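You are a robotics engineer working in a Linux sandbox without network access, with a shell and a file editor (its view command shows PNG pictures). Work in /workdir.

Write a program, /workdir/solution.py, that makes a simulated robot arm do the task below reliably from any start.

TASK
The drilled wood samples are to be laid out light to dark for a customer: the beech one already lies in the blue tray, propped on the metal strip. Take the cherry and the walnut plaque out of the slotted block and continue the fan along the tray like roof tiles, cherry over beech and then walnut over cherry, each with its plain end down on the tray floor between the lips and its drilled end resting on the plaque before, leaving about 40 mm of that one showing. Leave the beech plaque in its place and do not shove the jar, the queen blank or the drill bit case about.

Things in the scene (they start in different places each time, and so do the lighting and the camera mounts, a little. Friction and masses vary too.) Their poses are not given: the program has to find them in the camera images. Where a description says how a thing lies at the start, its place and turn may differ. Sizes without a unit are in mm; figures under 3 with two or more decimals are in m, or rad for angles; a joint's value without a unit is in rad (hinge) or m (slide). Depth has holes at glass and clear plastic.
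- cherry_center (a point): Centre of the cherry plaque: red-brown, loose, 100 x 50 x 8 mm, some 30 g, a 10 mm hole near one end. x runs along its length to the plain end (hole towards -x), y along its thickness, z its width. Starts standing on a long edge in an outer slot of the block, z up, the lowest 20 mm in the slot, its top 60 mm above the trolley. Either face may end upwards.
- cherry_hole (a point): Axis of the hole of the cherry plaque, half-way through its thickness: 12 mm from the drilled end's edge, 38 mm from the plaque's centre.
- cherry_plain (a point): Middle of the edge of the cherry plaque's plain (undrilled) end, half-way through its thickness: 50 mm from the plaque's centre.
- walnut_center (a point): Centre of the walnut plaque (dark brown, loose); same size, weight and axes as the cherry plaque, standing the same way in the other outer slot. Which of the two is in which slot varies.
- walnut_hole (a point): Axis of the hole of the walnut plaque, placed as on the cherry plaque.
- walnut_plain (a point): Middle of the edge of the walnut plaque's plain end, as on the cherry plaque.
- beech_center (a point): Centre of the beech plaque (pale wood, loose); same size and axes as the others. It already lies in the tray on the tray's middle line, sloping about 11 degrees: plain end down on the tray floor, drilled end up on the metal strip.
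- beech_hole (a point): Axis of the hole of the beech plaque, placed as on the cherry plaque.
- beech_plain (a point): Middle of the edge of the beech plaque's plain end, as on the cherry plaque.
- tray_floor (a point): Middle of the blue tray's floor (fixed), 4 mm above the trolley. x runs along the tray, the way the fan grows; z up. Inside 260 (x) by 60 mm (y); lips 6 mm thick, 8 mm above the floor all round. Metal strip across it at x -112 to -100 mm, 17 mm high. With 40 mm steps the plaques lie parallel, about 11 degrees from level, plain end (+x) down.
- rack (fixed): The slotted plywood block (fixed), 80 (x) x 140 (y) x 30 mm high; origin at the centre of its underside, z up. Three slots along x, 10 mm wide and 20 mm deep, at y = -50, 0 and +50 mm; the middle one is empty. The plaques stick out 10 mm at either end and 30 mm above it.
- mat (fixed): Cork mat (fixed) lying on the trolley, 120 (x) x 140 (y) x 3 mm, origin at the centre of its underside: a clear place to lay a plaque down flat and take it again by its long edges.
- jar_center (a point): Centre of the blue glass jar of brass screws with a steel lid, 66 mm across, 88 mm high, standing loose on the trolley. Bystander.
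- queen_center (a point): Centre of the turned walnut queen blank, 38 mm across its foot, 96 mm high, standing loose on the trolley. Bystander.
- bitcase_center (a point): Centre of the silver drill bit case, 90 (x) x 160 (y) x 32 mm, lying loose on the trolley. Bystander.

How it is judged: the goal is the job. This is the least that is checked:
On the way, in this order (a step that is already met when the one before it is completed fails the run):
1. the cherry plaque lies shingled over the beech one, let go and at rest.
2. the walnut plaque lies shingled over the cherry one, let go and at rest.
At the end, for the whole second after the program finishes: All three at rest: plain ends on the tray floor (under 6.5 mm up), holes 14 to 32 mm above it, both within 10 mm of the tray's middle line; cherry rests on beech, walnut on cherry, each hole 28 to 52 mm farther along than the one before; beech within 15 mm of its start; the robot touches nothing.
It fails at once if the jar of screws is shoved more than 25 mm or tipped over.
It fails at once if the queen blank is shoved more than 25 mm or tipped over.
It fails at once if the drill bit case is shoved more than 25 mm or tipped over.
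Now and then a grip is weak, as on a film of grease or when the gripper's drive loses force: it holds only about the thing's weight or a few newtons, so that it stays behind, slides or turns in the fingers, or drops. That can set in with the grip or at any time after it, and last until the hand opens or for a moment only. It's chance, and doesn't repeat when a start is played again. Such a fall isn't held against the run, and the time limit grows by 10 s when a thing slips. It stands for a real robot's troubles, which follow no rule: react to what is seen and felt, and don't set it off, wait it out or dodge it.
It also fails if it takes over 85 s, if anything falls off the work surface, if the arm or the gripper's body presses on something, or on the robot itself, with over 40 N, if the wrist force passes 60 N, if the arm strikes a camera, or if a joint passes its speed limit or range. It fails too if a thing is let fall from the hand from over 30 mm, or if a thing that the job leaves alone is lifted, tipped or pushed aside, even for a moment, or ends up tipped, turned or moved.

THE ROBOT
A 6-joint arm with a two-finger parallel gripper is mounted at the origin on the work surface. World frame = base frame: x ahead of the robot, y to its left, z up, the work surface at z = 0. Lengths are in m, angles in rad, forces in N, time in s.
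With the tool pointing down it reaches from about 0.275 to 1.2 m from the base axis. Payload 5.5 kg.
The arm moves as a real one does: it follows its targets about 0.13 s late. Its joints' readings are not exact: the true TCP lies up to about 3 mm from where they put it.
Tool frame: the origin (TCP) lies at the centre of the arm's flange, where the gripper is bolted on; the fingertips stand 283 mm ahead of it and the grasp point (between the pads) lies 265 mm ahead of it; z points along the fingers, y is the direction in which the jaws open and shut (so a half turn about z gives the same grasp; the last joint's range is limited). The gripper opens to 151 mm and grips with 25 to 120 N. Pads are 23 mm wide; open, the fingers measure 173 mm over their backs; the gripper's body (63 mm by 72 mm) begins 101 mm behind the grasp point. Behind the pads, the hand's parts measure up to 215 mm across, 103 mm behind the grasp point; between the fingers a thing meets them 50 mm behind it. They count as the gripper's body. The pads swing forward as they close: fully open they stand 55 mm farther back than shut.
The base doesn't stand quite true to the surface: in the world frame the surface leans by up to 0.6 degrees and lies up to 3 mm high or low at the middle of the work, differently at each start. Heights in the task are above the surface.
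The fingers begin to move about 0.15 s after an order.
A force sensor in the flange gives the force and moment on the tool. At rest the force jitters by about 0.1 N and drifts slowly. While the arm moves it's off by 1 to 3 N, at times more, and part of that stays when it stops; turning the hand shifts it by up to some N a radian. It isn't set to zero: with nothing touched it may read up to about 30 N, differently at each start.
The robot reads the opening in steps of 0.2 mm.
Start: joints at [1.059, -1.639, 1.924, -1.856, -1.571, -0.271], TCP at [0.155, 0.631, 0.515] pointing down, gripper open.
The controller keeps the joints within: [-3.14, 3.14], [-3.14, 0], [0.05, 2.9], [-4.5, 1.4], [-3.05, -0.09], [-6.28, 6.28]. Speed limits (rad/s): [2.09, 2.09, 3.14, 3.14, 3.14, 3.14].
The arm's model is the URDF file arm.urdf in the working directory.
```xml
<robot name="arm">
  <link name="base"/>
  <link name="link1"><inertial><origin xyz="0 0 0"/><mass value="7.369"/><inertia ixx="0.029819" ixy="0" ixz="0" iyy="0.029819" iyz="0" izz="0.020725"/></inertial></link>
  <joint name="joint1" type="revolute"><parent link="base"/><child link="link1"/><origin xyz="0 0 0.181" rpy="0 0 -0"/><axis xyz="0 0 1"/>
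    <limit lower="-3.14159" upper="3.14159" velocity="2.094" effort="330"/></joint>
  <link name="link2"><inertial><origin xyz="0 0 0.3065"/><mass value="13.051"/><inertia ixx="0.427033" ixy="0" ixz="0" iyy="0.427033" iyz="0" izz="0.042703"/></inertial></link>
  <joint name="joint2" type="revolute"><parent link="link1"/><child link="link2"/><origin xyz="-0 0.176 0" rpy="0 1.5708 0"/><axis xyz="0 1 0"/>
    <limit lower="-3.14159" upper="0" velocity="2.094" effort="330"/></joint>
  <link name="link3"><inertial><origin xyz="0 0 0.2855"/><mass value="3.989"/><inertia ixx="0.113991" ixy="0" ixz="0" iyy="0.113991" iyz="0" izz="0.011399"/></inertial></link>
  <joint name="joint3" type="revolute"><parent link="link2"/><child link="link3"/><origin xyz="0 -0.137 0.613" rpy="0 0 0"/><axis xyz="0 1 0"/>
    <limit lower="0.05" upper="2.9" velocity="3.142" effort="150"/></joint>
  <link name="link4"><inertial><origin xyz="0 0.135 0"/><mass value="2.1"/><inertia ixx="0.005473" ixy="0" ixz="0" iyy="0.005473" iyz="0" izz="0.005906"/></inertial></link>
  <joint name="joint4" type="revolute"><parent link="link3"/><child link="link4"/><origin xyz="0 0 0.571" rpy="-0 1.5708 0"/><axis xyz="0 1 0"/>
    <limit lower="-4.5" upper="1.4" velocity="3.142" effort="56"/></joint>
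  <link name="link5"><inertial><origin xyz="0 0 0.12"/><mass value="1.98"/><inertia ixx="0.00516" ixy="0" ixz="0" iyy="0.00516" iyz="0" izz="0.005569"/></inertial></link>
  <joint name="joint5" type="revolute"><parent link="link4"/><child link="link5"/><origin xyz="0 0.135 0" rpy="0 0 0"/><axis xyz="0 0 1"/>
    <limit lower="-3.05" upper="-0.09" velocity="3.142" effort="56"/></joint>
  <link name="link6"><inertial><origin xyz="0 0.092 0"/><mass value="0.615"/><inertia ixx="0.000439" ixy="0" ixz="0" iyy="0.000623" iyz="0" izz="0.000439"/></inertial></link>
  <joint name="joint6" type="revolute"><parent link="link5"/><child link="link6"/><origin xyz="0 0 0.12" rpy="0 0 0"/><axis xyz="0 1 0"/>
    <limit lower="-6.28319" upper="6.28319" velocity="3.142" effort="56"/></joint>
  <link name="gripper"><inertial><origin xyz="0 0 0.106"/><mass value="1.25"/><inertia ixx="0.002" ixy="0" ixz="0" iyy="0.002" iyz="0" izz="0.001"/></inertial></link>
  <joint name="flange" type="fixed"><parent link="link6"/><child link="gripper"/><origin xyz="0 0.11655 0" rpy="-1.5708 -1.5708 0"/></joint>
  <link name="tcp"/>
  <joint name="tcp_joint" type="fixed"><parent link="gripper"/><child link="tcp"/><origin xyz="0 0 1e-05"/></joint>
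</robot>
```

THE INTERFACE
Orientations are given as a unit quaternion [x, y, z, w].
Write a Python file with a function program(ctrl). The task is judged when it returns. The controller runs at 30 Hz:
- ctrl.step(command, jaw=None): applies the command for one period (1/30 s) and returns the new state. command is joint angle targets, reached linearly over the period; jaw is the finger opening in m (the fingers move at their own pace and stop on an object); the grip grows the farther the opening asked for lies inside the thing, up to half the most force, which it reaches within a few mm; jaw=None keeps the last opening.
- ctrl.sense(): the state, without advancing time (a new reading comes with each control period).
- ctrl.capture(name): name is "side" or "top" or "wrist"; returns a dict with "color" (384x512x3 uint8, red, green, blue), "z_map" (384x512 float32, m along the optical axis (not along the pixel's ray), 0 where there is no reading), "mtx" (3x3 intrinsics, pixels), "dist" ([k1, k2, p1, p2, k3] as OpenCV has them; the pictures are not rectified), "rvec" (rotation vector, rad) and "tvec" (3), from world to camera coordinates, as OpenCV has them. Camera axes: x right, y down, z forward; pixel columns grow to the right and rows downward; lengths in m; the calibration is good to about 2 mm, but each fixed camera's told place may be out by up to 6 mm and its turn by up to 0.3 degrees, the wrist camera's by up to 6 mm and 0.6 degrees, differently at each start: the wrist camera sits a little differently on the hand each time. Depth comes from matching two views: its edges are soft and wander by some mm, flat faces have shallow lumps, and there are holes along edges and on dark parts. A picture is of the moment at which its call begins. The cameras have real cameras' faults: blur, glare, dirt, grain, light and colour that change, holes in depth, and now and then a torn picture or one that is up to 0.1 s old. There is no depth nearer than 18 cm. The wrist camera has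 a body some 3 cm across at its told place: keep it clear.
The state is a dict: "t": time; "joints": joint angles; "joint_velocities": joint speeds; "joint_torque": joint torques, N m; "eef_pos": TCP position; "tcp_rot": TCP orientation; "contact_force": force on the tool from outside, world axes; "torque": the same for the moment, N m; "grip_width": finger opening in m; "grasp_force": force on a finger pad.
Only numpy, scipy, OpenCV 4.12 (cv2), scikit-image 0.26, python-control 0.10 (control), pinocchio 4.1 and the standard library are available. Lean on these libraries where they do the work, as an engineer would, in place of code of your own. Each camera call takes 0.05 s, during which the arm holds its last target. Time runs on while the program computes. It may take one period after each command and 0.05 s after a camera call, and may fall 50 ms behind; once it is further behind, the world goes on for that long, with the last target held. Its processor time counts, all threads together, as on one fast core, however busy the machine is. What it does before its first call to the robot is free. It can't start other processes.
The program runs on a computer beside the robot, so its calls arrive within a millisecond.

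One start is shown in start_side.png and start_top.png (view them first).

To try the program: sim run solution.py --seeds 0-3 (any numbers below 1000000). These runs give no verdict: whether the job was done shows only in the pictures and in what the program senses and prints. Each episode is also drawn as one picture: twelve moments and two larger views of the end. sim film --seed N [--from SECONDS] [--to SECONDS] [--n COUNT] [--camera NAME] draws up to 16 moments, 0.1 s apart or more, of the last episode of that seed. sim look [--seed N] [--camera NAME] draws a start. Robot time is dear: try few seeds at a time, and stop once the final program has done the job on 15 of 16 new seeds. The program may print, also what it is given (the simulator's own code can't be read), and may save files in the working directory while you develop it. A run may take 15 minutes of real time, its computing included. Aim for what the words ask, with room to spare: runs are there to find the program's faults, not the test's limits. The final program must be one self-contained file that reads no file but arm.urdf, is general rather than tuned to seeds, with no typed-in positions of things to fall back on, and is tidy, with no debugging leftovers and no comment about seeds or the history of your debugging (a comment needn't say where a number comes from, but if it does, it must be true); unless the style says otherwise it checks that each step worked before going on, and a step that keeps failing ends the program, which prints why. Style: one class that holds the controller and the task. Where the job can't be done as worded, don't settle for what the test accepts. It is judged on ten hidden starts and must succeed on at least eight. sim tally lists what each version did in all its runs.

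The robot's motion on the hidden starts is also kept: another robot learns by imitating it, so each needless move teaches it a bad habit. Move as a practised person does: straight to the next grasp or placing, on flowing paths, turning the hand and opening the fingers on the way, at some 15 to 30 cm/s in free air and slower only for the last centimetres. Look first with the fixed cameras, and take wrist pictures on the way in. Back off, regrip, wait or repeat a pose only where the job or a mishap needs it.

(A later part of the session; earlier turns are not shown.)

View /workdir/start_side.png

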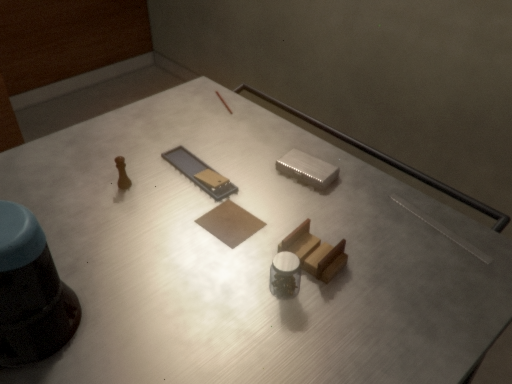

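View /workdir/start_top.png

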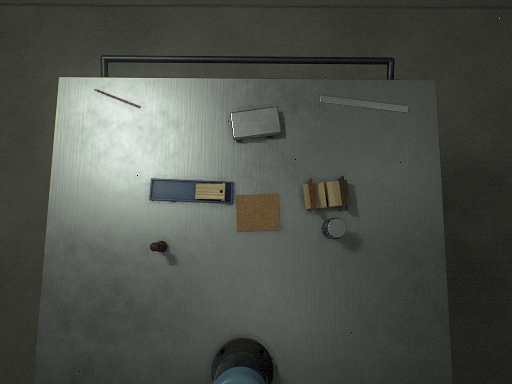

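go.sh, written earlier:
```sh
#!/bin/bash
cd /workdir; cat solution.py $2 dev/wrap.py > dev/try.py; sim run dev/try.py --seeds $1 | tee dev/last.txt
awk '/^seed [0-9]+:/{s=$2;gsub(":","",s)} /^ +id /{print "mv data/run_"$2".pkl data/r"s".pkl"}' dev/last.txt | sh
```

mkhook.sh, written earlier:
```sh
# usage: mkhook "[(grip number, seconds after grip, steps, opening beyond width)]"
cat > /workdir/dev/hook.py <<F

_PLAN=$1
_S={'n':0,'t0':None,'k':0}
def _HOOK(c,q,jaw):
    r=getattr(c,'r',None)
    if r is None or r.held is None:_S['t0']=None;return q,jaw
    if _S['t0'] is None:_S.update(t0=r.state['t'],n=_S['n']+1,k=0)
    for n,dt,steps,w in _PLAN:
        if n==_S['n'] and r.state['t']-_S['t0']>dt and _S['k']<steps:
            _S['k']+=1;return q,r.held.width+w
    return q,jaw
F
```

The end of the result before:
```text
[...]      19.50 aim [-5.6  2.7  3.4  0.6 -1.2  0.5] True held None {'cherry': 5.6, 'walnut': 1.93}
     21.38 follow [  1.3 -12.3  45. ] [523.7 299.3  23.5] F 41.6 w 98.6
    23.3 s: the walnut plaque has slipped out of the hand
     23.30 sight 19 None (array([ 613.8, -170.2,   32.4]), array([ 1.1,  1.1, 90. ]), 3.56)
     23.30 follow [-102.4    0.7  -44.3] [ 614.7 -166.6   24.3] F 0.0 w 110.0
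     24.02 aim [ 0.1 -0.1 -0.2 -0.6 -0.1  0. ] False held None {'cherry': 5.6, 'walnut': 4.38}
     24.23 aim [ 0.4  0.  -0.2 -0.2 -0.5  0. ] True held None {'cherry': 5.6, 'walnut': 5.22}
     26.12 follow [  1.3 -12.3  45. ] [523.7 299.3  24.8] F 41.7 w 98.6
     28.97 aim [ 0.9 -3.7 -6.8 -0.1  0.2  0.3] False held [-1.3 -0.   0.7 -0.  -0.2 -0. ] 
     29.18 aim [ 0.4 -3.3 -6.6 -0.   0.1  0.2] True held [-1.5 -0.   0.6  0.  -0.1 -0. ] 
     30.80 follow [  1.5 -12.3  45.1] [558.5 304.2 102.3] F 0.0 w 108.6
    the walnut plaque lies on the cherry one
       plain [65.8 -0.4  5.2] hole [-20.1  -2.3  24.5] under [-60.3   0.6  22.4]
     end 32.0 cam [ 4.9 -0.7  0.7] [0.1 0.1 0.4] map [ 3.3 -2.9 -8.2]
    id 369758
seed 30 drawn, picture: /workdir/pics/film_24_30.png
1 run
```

```bash
cd /workdir; python dev/plot.py 30 8 14; python dev/show.py 30 9 10 11 19
```

View /workdir/m2.png

View /workdir/m.png

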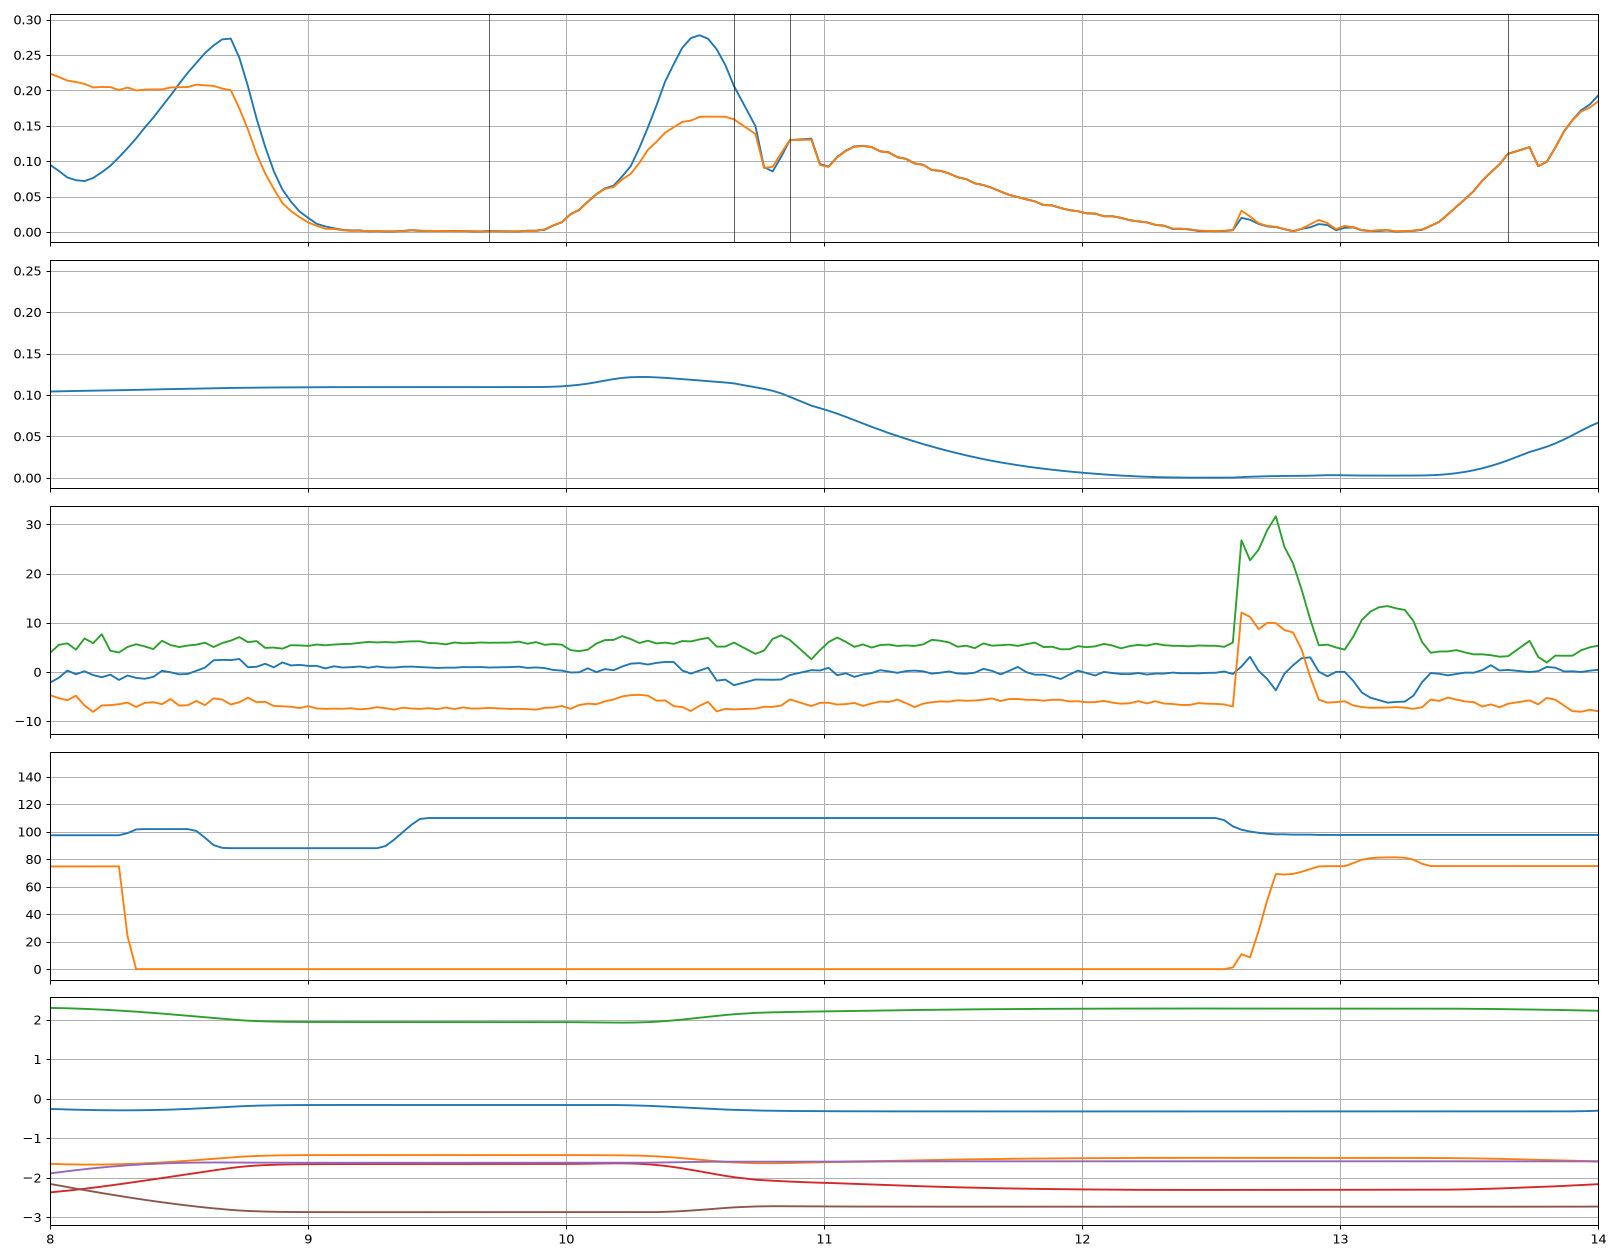

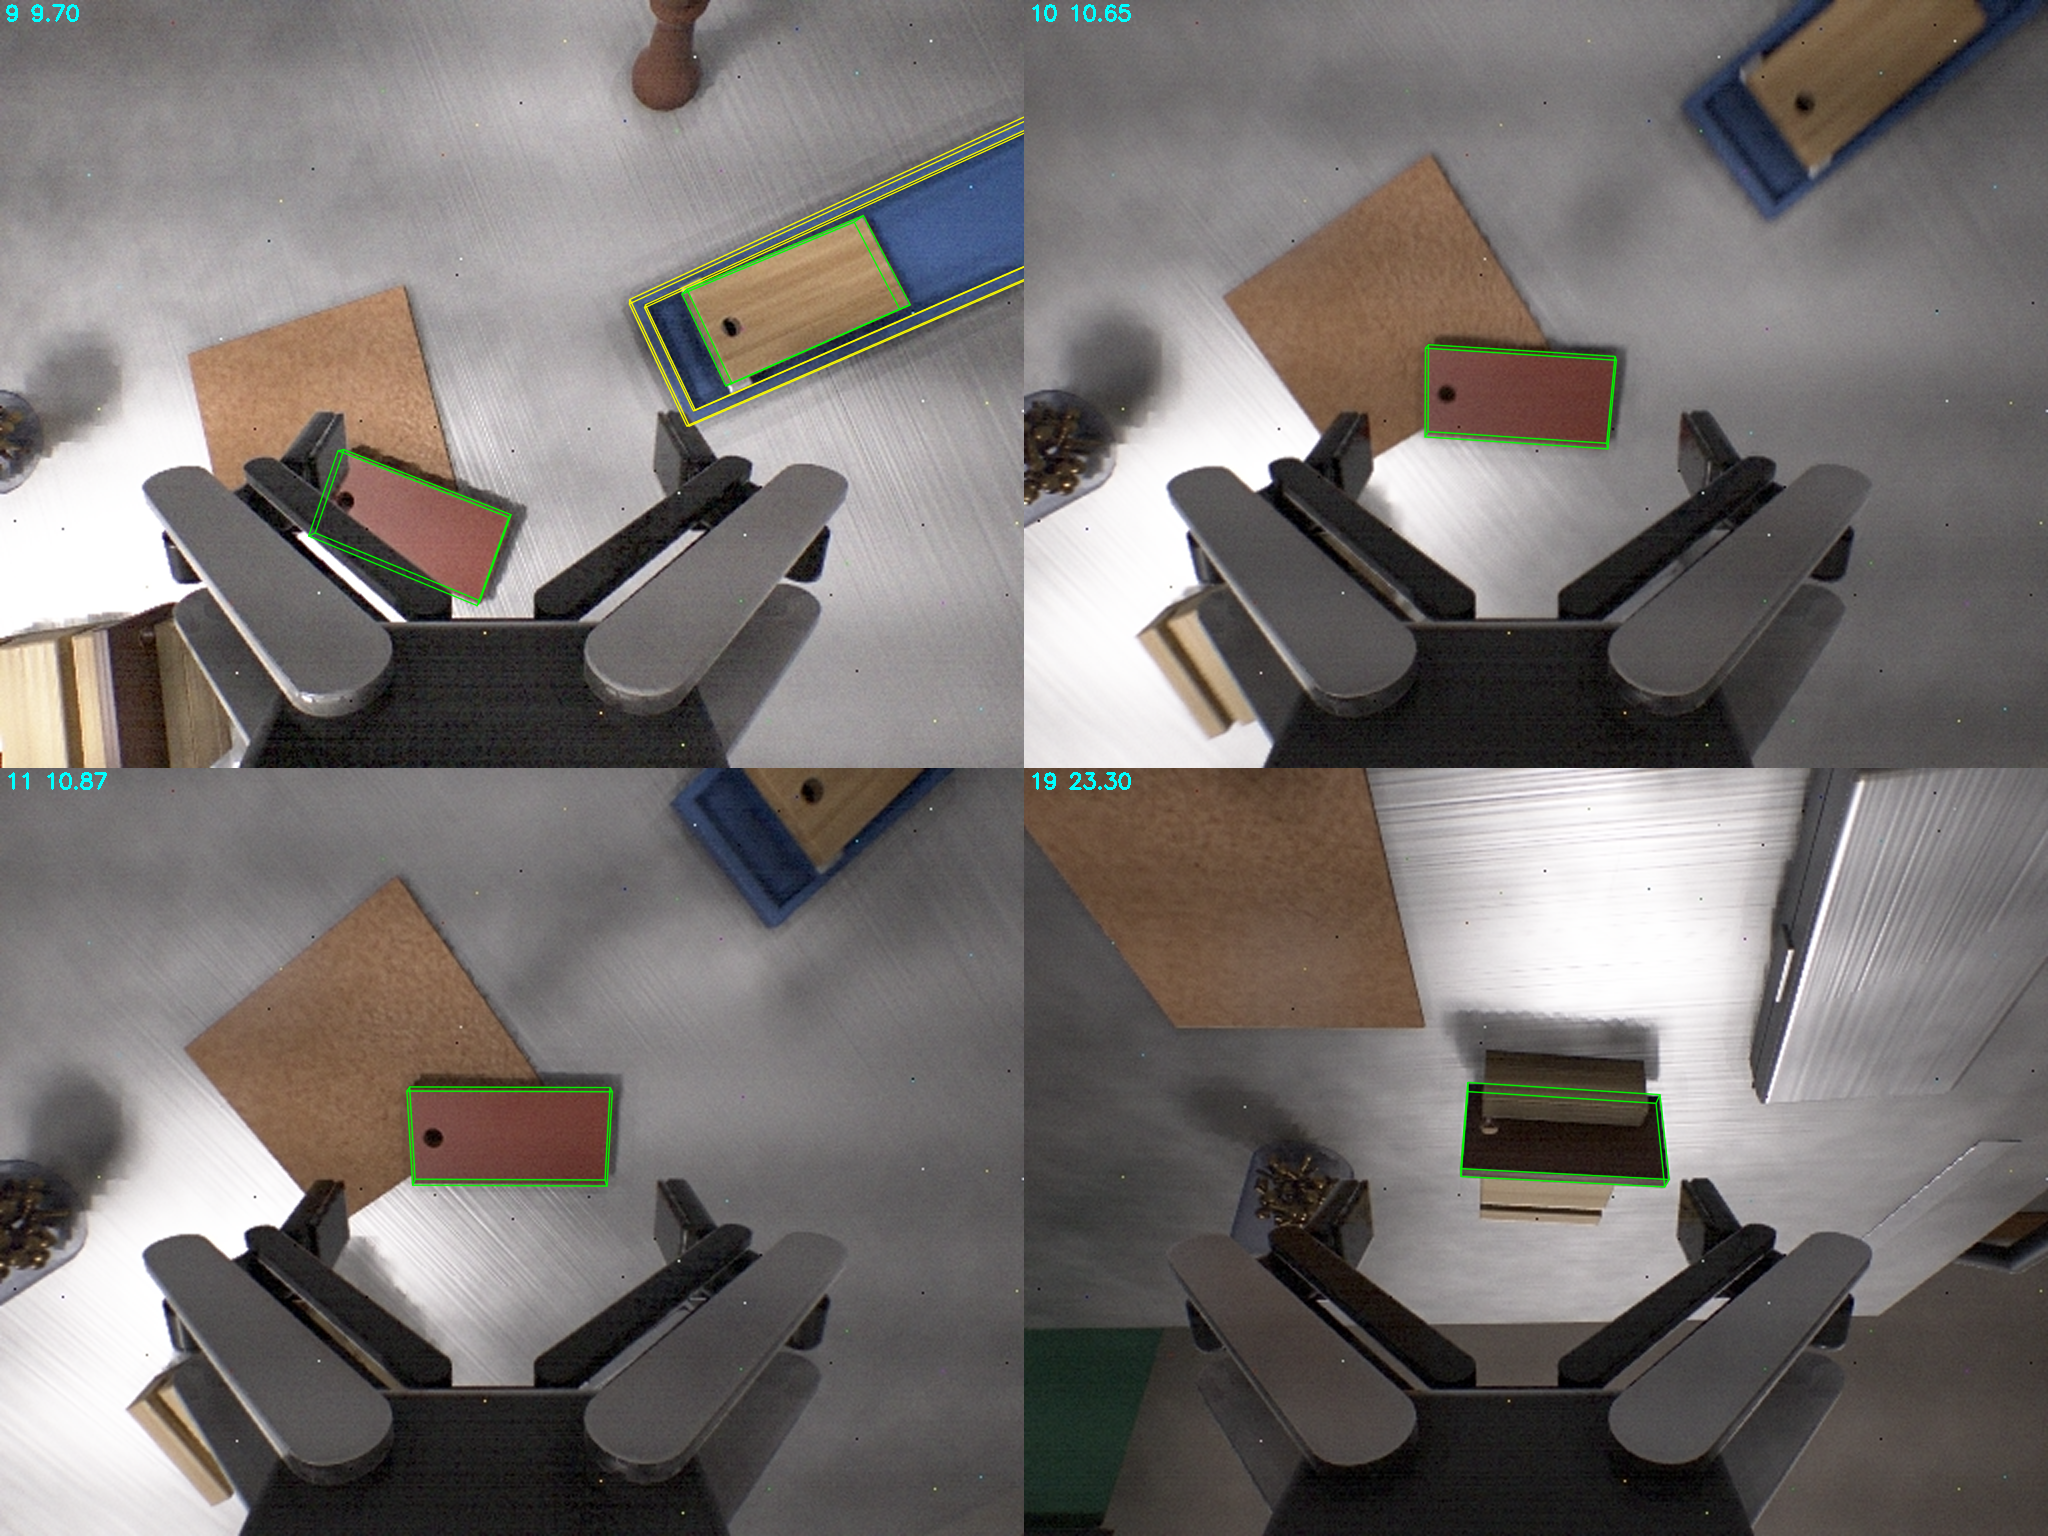

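```bash
cd /workdir; export OMP_NUM_THREADS=1 OPENBLAS_NUM_THREADS=1; PYTHONPATH=dev python - <<'E'
from ed import Ed
r=Ed()
r("(-0.002, 0.6), (-0.0038, 1.5)","(-0.0027, 0.6), (-0.004, 1.5)")
r("if shut[0] < 0.0005:","if shut[0] < FINGER_MARGIN:")
r("fits = things >= 0.0005 and","fits = things >= FINGER_MARGIN and")
r("BYSTANDER_MARGIN = 0.006","FINGER_MARGIN = 0.0016\nBYSTANDER_MARGIN = 0.006")
r('standing("mat", MAT)]','standing("mat", MAT + [0.008, 0.008, 0])]')
r("grip.width, 0.002, name)","grip.width, 0.003, name)")
r.t=r.t.replace("self.held.width, 0.002)","self.held.width, 0.003)")
r("""        forces = collections.deque([np.array(self.state["contact_force"])], maxlen=12)
""","""        forces = collections.deque(maxlen=12)
""")
r("""            forces.append(np.array""","""            if done < 0.008:        # still coming off whatever it touched
                forces.clear()
            forces.append(np.array""")
r.save()
E
sh dev/mkhook.sh "[(1,0.75,8,.002),(3,2.7,8,.002)]"; dev/go.sh 31-32 dev/hook.py | grep -v " aim "
```

```text
seed 31: ran (43.1 s, 0.5 s of it while the program computed)
  peaks (forces smoothed over 0.04 s; joint_speed as a share of its limit): {'wrist_N': 13.66, 'joint_speed': 0.49}
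  printed:
     0.48 follow [-99.9   0.  -45. ] [ 549.8 -179.7   26.8] F 0.0 w 110.0
     6.20 follow [ -0.7 -12.3  45. ] [600.2 198.   26.6] F 38.7 w 98.3
    8.5 s: the cherry plaque has slipped out of the hand
     8.48 sight 9 None (array([ 527. , -115.2,    5.7]), array([ 5.9, 89.8, -0.3]), 0.95)
     8.48 follow [172.9  -0.2  23.8] [ 525.2 -115.    21.2] F 0.0 w 110.0
     12.53 follow [-90.7  -0.    7.7] [607.7 199.5  35.3] F 25.8 w 48.4
     16.70 follow [ 80.1   0.  -38. ] [ 525.6 -288.7   28.2] F 0.0 w 57.8
    the cherry plaque lies on the beech one
       plain [26.8 -0.3  3.6] hole [-59.6   0.5  20.6] under [-100.4   -2.5   20.7]
     22.42 follow [35.1  0.  52. ] [597.3 -59.9  12.3] F 38.9 w 98.3
    26.5 s: the walnut plaque has slipped out of the hand
     26.47 sight 20 None (array([598. , -78. ,   6.6]), array([ 1.6, 90. , -1.3]), 0.69)
     26.47 follow [-50.8   0.8  -1. ] [597.7 -77.9  19.1] F 0.0 w 110.0
     30.45 follow [87.8  0.  12.3] [601.6 241.8  31.9] F 29.6 w 48.4
    31.9 s: the walnut plaque has slipped out of the hand
     31.92 sight 23 None (array([600.5, -77.1,   7.8]), array([ 1. , 90. , -1.8]), 3.11)
     31.92 follow [38.2 -0.6 -1.1] [610.  -69.7   6.7] F 0.0 w 60.0
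     35.70 follow [177.8  12.3  -0. ] [589.5 239.4  20.3] F 44.3 w 98.6
     40.22 follow [176.7  12.2  -0. ] [596.3 245.9 111.1] F 0.0 w 108.9
    the walnut plaque lies on the cherry one
       plain [67.6  0.6  3.9] hole [-18.7   0.4  21.1] under [-59.6   0.5  20.6]
     end 41.5 cam [-1.1 -5.5  0.5] [0.1 0.1 1.8] map [-7.3 -3.2  2.2]
    id 722611
seed 32: ran (27.61 s, 0.46 s of it while the program computed)
  peaks (forces smoothed over 0.04 s; joint_speed as a share of its limit): {'wrist_N': 17.34, 'joint_speed': 0.42}
  printed:
     0.47 follow [-83.3   0.  -45. ] [ 559.6 -255.    26.8] F 0.0 w 110.2
     6.42 follow [ -5.4 -12.3  45. ] [617.3 212.5  27. ] F 41.8 w 98.3
    8.7 s: the cherry plaque has slipped out of the hand
     8.70 sight 9 None (array([ 547.9, -210.1,   34. ]), array([ 1.5, 90. , -1.1]), 0.91)
     8.70 follow [-82.1   0.9   0.7] [ 548.  -210.1   29.5] F 0.0 w 110.0
     11.88 follow [ -5.4 -12.3  -0. ] [624.5 210.1  18.6] F 26.7 w 99.2
     16.00 follow [-83.3   0.  -45. ] [ 553.5 -164.2   26.5] F 0.0 w 109.1
    the cherry plaque lies on the beech one
       plain [31.1 -0.5  4.2] hole [-55.3   0.5  20.8] under [-96.   -2.   20.7]
     20.32 follow [ -6.6 -12.3  45. ] [623.2 253.6  26.3] F 41.5 w 98.3
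    24.8 s: the wrist camera does not show the goal clearly
     24.78 sight 26 None (array([635.2, 259.6,  16.1]), array([-18.1,  88.2,   1.5]), 0.38)
     24.78 follow [ -5.7 -12.3  45.8] [660.7 259.  156.1] F 0.0 w 110.0
     end 26.1 cam [1.1 0.1 5. ] [0.1 0.1 0.9] map [ 0.8 -8.3 -0.5]
    id 302940
seed 31 drawn, picture: /workdir/pics/film_26_31.png
seed 32 drawn, picture: /workdir/pics/film_26_32.png
2 run
```

View /workdir/pics/film_26_31.png

```bash
cd /workdir; export OMP_NUM_THREADS=1 OPENBLAS_NUM_THREADS=1; grep -A40 "^seed 32: ran" dev/last.txt | tail -18; python dev/plot.py 31; python dev/show.py 32 9 19 24 26
```

View /workdir/m2.png

View /workdir/m.png

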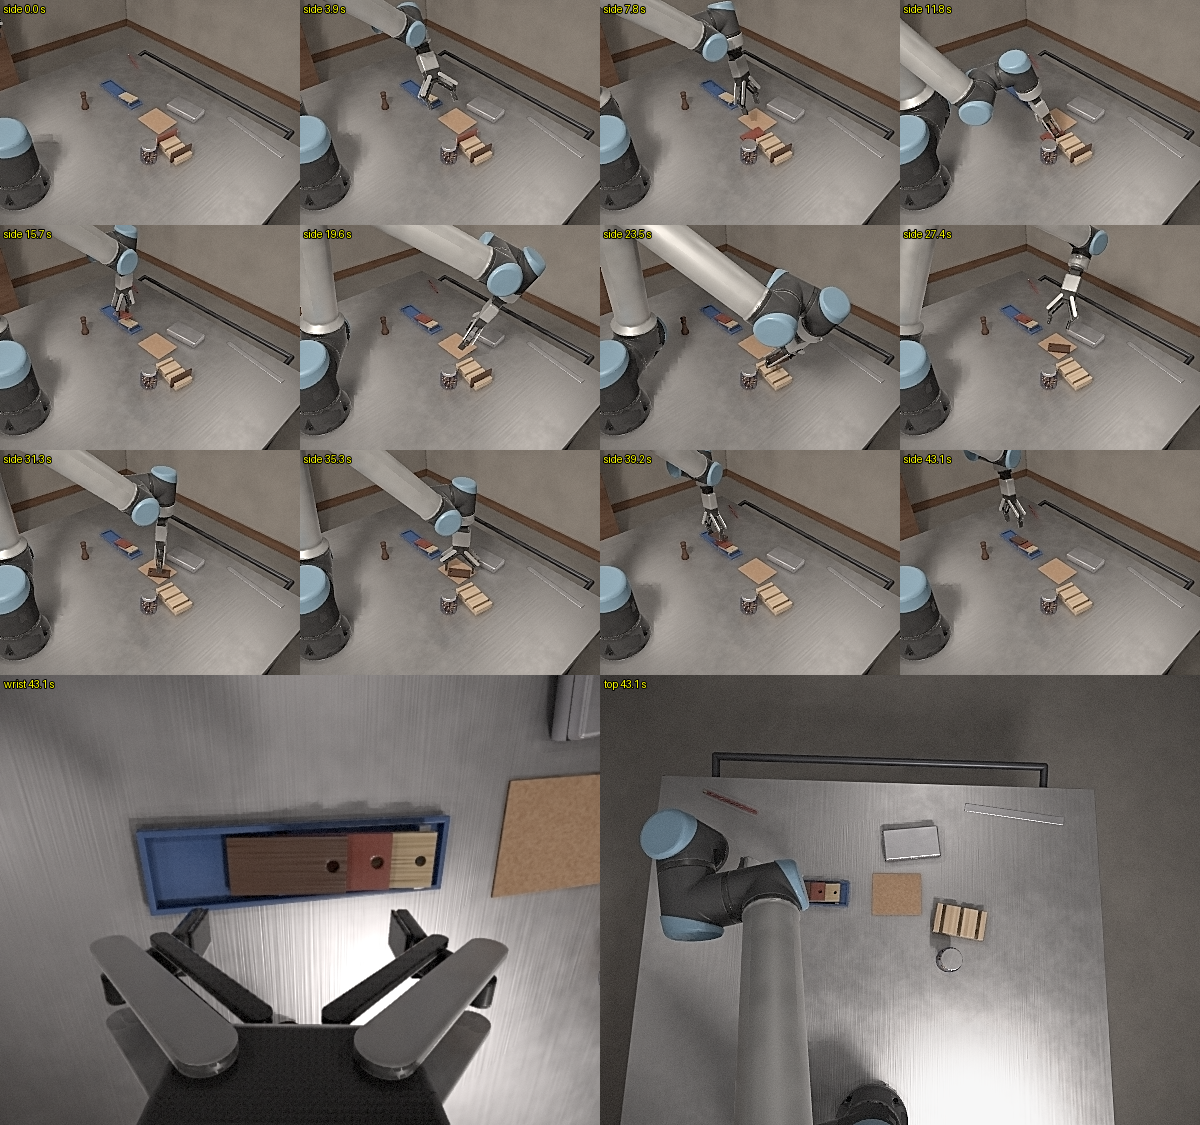

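```text
     14.17 aim [ 7.5  2.4 -0.2 -0.   0.2 -1.2] False held [ 0.1 -0.   0.5 -0.  -0.2 -0. ] 
     14.38 aim [ 6.4  3.  -0.4  0.1  0.  -0.9] True held [-0.1 -0.   0.6  0.1  0.   0.3] 
     16.00 follow [-83.3   0.  -45. ] [ 553.5 -164.2   26.5] F 0.0 w 109.1
    the cherry plaque lies on the beech one
       plain [31.1 -0.5  4.2] hole [-55.3   0.5  20.8] under [-96.   -2.   20.7]
     18.22 aim [-5.3 -2.1 -0.2  0.6 -1.4 -3.1] False held None {'cherry': 5.19, 'walnut': 0.73}
     18.43 aim [-5.  -2.3  0.2  0.9 -1.3 -3.1] True held None {'cherry': 5.19, 'walnut': 1.52}
     20.32 follow [ -6.6 -12.3  45. ] [623.2 253.6  26.3] F 41.5 w 98.3
     22.97 aim [ 1.9  1.4 -3.   0.   0.8  0.8] False held [-0.9 -0.   0.6 -0.3 -0.7  0.3] 
     23.18 aim None False held [-0.9 -0.   0.6 -0.3 -0.7  0.3] 
    24.8 s: the wrist camera does not show the goal clearly
     24.78 sight 26 None (array([635.2, 259.6,  16.1]), array([-18.1,  88.2,   1.5]), 0.38)
     24.78 follow [ -5.7 -12.3  45.8] [660.7 259.  156.1] F 0.0 w 110.0
     end 26.1 cam [1.1 0.1 5. ] [0.1 0.1 0.9] map [ 0.8 -8.3 -0.5]
    id 302940
seed 31 drawn, picture: /workdir/pics/film_26_31.png
seed 32 drawn, picture: /workdir/pics/film_26_32.png
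2 run
```

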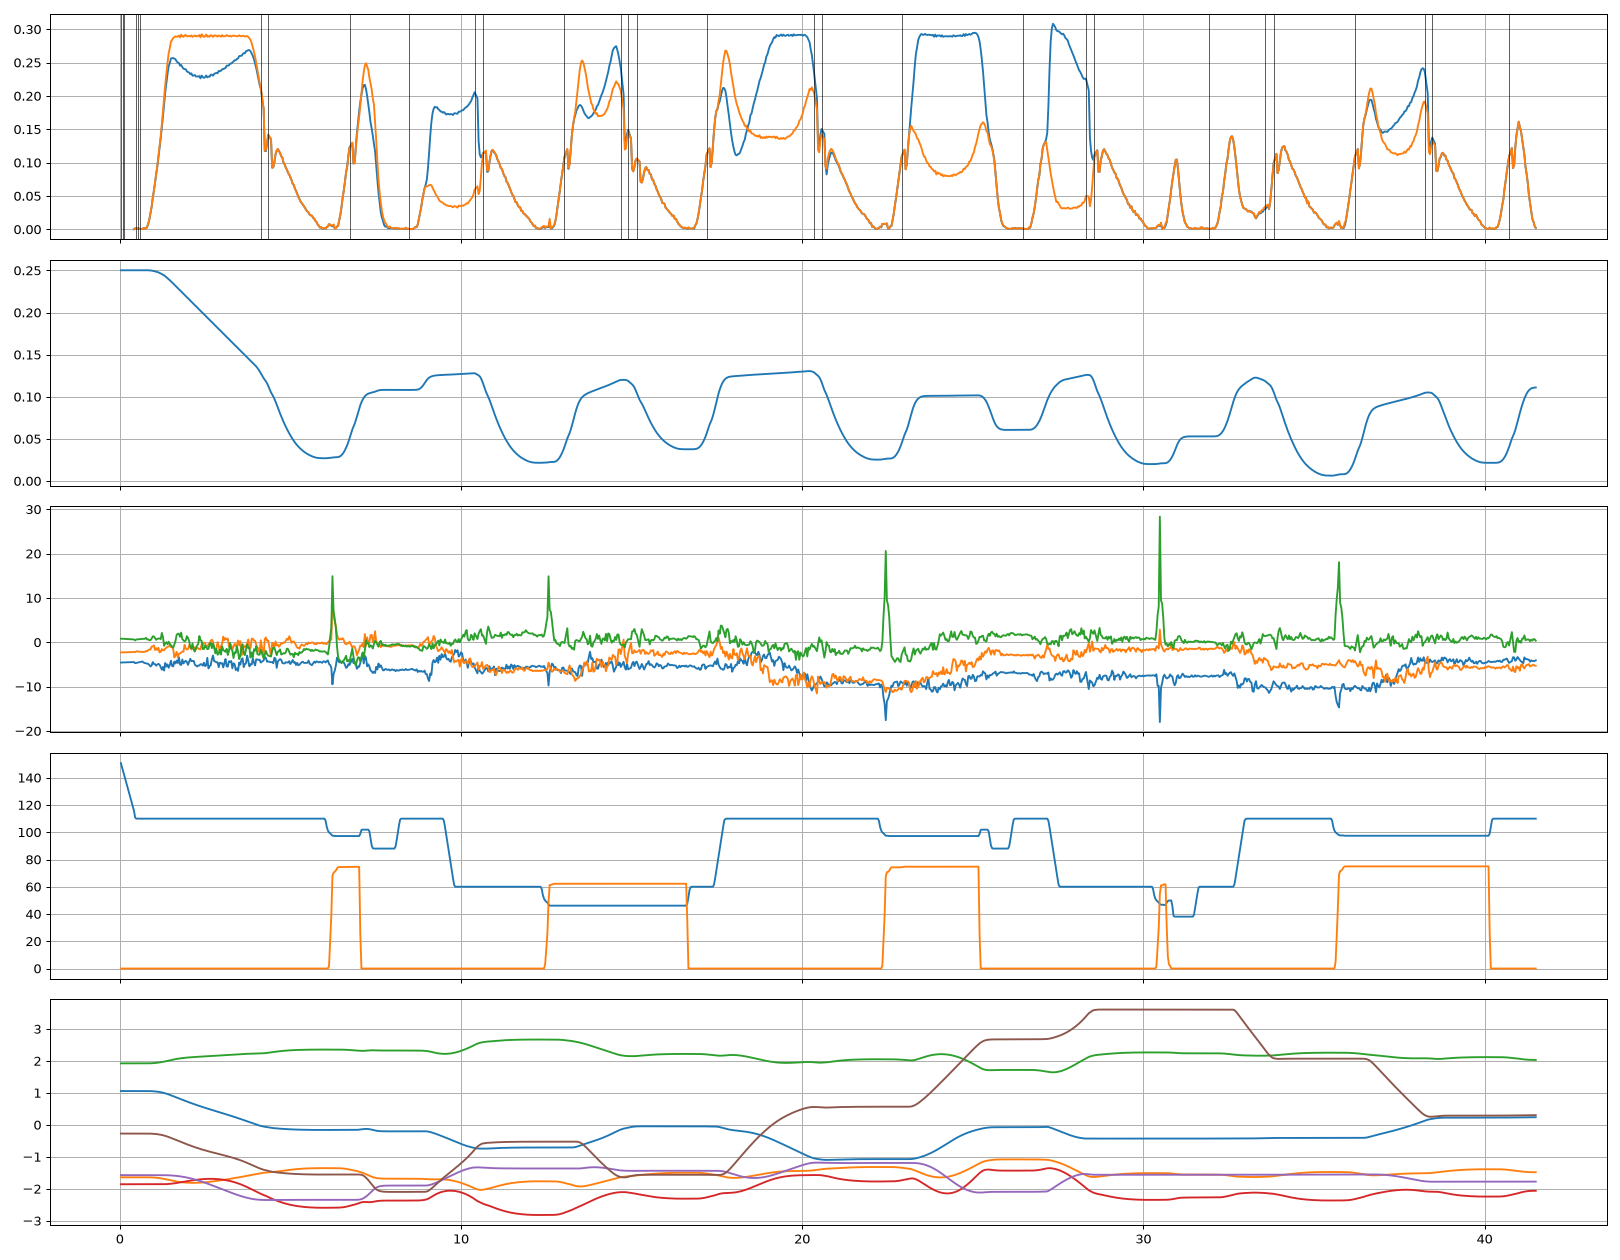

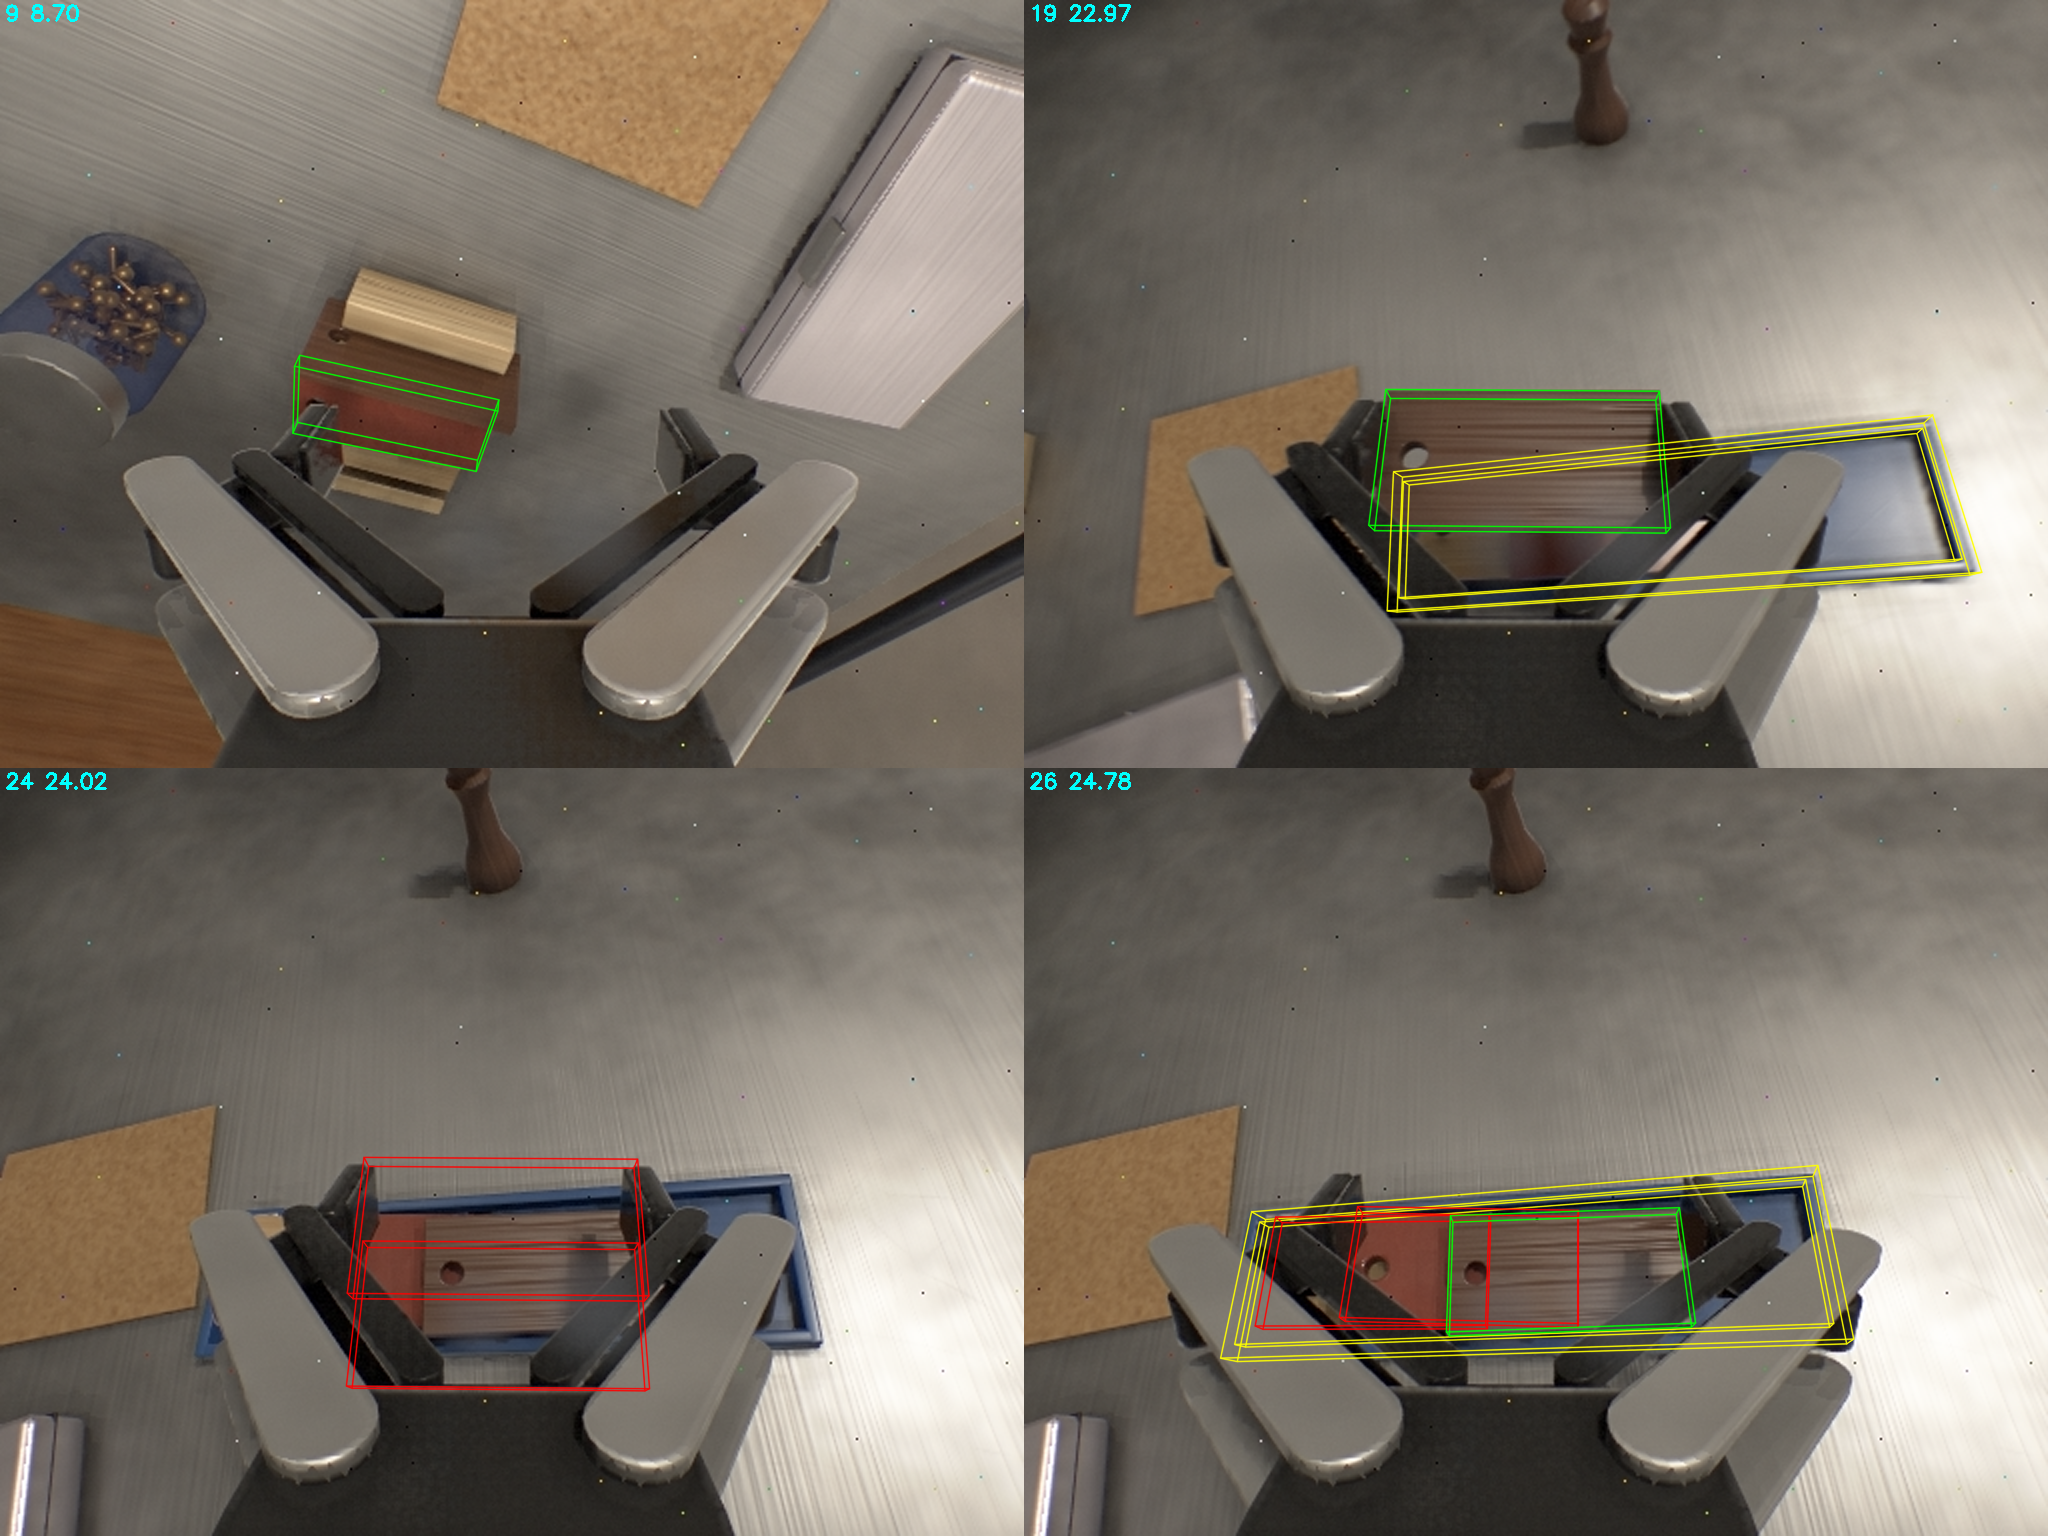

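```bash
cd /workdir; export OMP_NUM_THREADS=1 OPENBLAS_NUM_THREADS=1; cat > dev/t6.py <<'E'
from off import *
tr,sh,ev,fx=load(31)
f=Fake(sh[0][1],{'top':[sh[0][2],sh[1][2]],'side':[sh[2][2]]});r=Shingler(f);r.survey()
print([(to_local(r.fixed['rack'],f)[:2]*1000).round().tolist()+[ra] for f,ra,h in r.posts],[(to_local(r.fixed['tray'],f)[:2]*1000).round().tolist() for f,ra,h in r.posts],to_local(r.fixed['rack'],r.plaques['walnut'][:3,3]))
T=np.array([x[2]['t'] for x in tr])
r.plaques['cherry']=r.tile_pose('cherry');r.joints=tr[np.searchsorted(T,16.7)][0]
c=r.choose_grip('walnut',r.tile_pose('walnut'));print(c and np.degrees(hand_angles(c[0]@c[1].pose)))
for g2 in GRIPS:
  for pl in (r.plaques['walnut'],r.plaques['walnut']@FACE_OVER):
    pk=pl@g2.pose
    if g2.cost<.3 and g2.width>.07 and tilt(pk)<MAX_TILT and pk[2,0]<0:
        place=r.laying_pose(r.tile_pose('walnut'),g2.pose,.1)
        print(g2.cost,np.degrees(hand_angles(pk)),np.degrees(hand_angles(place)),r.margin_at(pk,.1,skip='walnut'),r.room([pk],hand_outline(.11),'walnut')[1].round(4),r.margin_at(place,.1,.003,'walnut'),np.array(r.room([raised(place,.003)],hand_outline(.1),'walnut'))*1000,r.reachable(place),[r.data.oMi[k].translation[2].round(3) for k in (5,6)])
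E
python dev/t6.py
```

```text
[[114.0, -15.0, 0.033], [204.0, -453.0, 0.019]] [[-421.0, 179.0], [25.0, 198.0]] [0.   0.05 0.03]
[ 80.12   0.   -45.  ]
0.0 [ 80.12   0.   -38.  ] [179.27  12.3   52.  ] 0.04680970473360188 0.0468 None [ 4.43 32.75] False [np.float64(0.166), np.float64(0.257)]
0.24 [ 80.12   0.   -38.  ] [179.27  12.3   52.  ] 0.04680970473360188 0.0468 None [ 4.43 41.32] False [np.float64(0.166), np.float64(0.257)]
0.24 [ 80.12   0.   -38.  ] [179.27  12.3   52.  ] 0.04680970473360188 0.0468 None [ 4.43 25.29] False [np.float64(0.166), np.float64(0.257)]
0.0 [ 80.12   0.   -45.  ] [179.27  12.3   45.  ] 0.04713296564854105 0.0471 0.054446621385407595 [ 4.52 54.45] True [np.float64(0.21), np.float64(0.29)]
0.24 [ 80.12   0.   -45.  ] [179.27  12.3   45.  ] 0.04713296564854105 0.0471 0.06316117472809402 [ 4.52 63.16] True [np.float64(0.21), np.float64(0.29)]
0.24 [ 80.12   0.   -45.  ] [179.27  12.3   45.  ] 0.04713296564854105 0.0471 0.046993978959659795 [ 4.52 46.99] True [np.float64(0.21), np.float64(0.29)]
0.0 [ 80.12   0.   -55.  ] [179.27  12.3   35.  ] 0.04753007460225332 0.0475 0.08248280290766732 [ 4.63 82.48] True [np.float64(0.268), np.float64(0.33)]
0.24 [ 80.12   0.   -55.  ] [179.27  12.3   35.  ] 0.04753007460225332 0.0475 0.09297642119006126 [ 4.63 92.98] True [np.float64(0.267), np.float64(0.33)]
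0.24 [ 80.12   0.   -55.  ] [179.27  12.3   35.  ] 0.04753007460225332 0.0475 0.07242218982526293 [ 4.63 72.42] True [np.float64(0.268), np.float64(0.33)]
0.0 [-99.88   0.   -55.  ] [ -0.73 -12.3   35.  ] None 0.0 0.16781555445293658 [  4.63 167.82] True [np.float64(0.402), np.float64(0.33)]
0.24 [-99.88   0.   -55.  ] [ -0.73 -12.3   35.  ] None 0.0 0.17951415796570425 [  4.63 179.51] True [np.float64(0.402), np.float64(0.33)]
0.24 [-99.88   0.   -55.  ] [ -0.73 -12.3   35.  ] None 0.0 0.15615773422342405 [  4.63 156.16] True [np.float64(0.402), np.float64(0.33)]
0.0 [-99.88   0.   -45.  ] [ -0.73 -12.3   45.  ] None 0.0 0.16772656576558057 [  4.52 167.73] True [np.float64(0.377), np.float64(0.29)]
0.24 [-99.88   0.   -45.  ] [ -0.73 -12.3   45.  ] None 0.0 0.17941547320540258 [  4.52 179.42] True [np.float64(0.377), np.float64(0.29)]
0.24 [-99.88   0.   -45.  ] [ -0.73 -12.3   45.  ] None 0.0 0.15607975530566506 [  4.52 156.08] True [np.float64(0.377), np.float64(0.29)]
0.0 [-99.88   0.   -38.  ] [ -0.73 -12.3   52.  ] None 0.0 0.16793722806811923 [  4.43 167.94] True [np.float64(0.353), np.float64(0.257)]
0.24 [-99.88   0.   -38.  ] [ -0.73 -12.3   52.  ] None 0.0 0.1796210620516812 [  4.43 179.62] True [np.float64(0.353), np.float64(0.257)]
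0.24 [-99.88   0.   -38.  ] [ -0.73 -12.3   52.  ] None 0.0 0.15629611571579755 [  4.43 156.3 ] True [np.float64(0.353), np.float64(0.257)]
```

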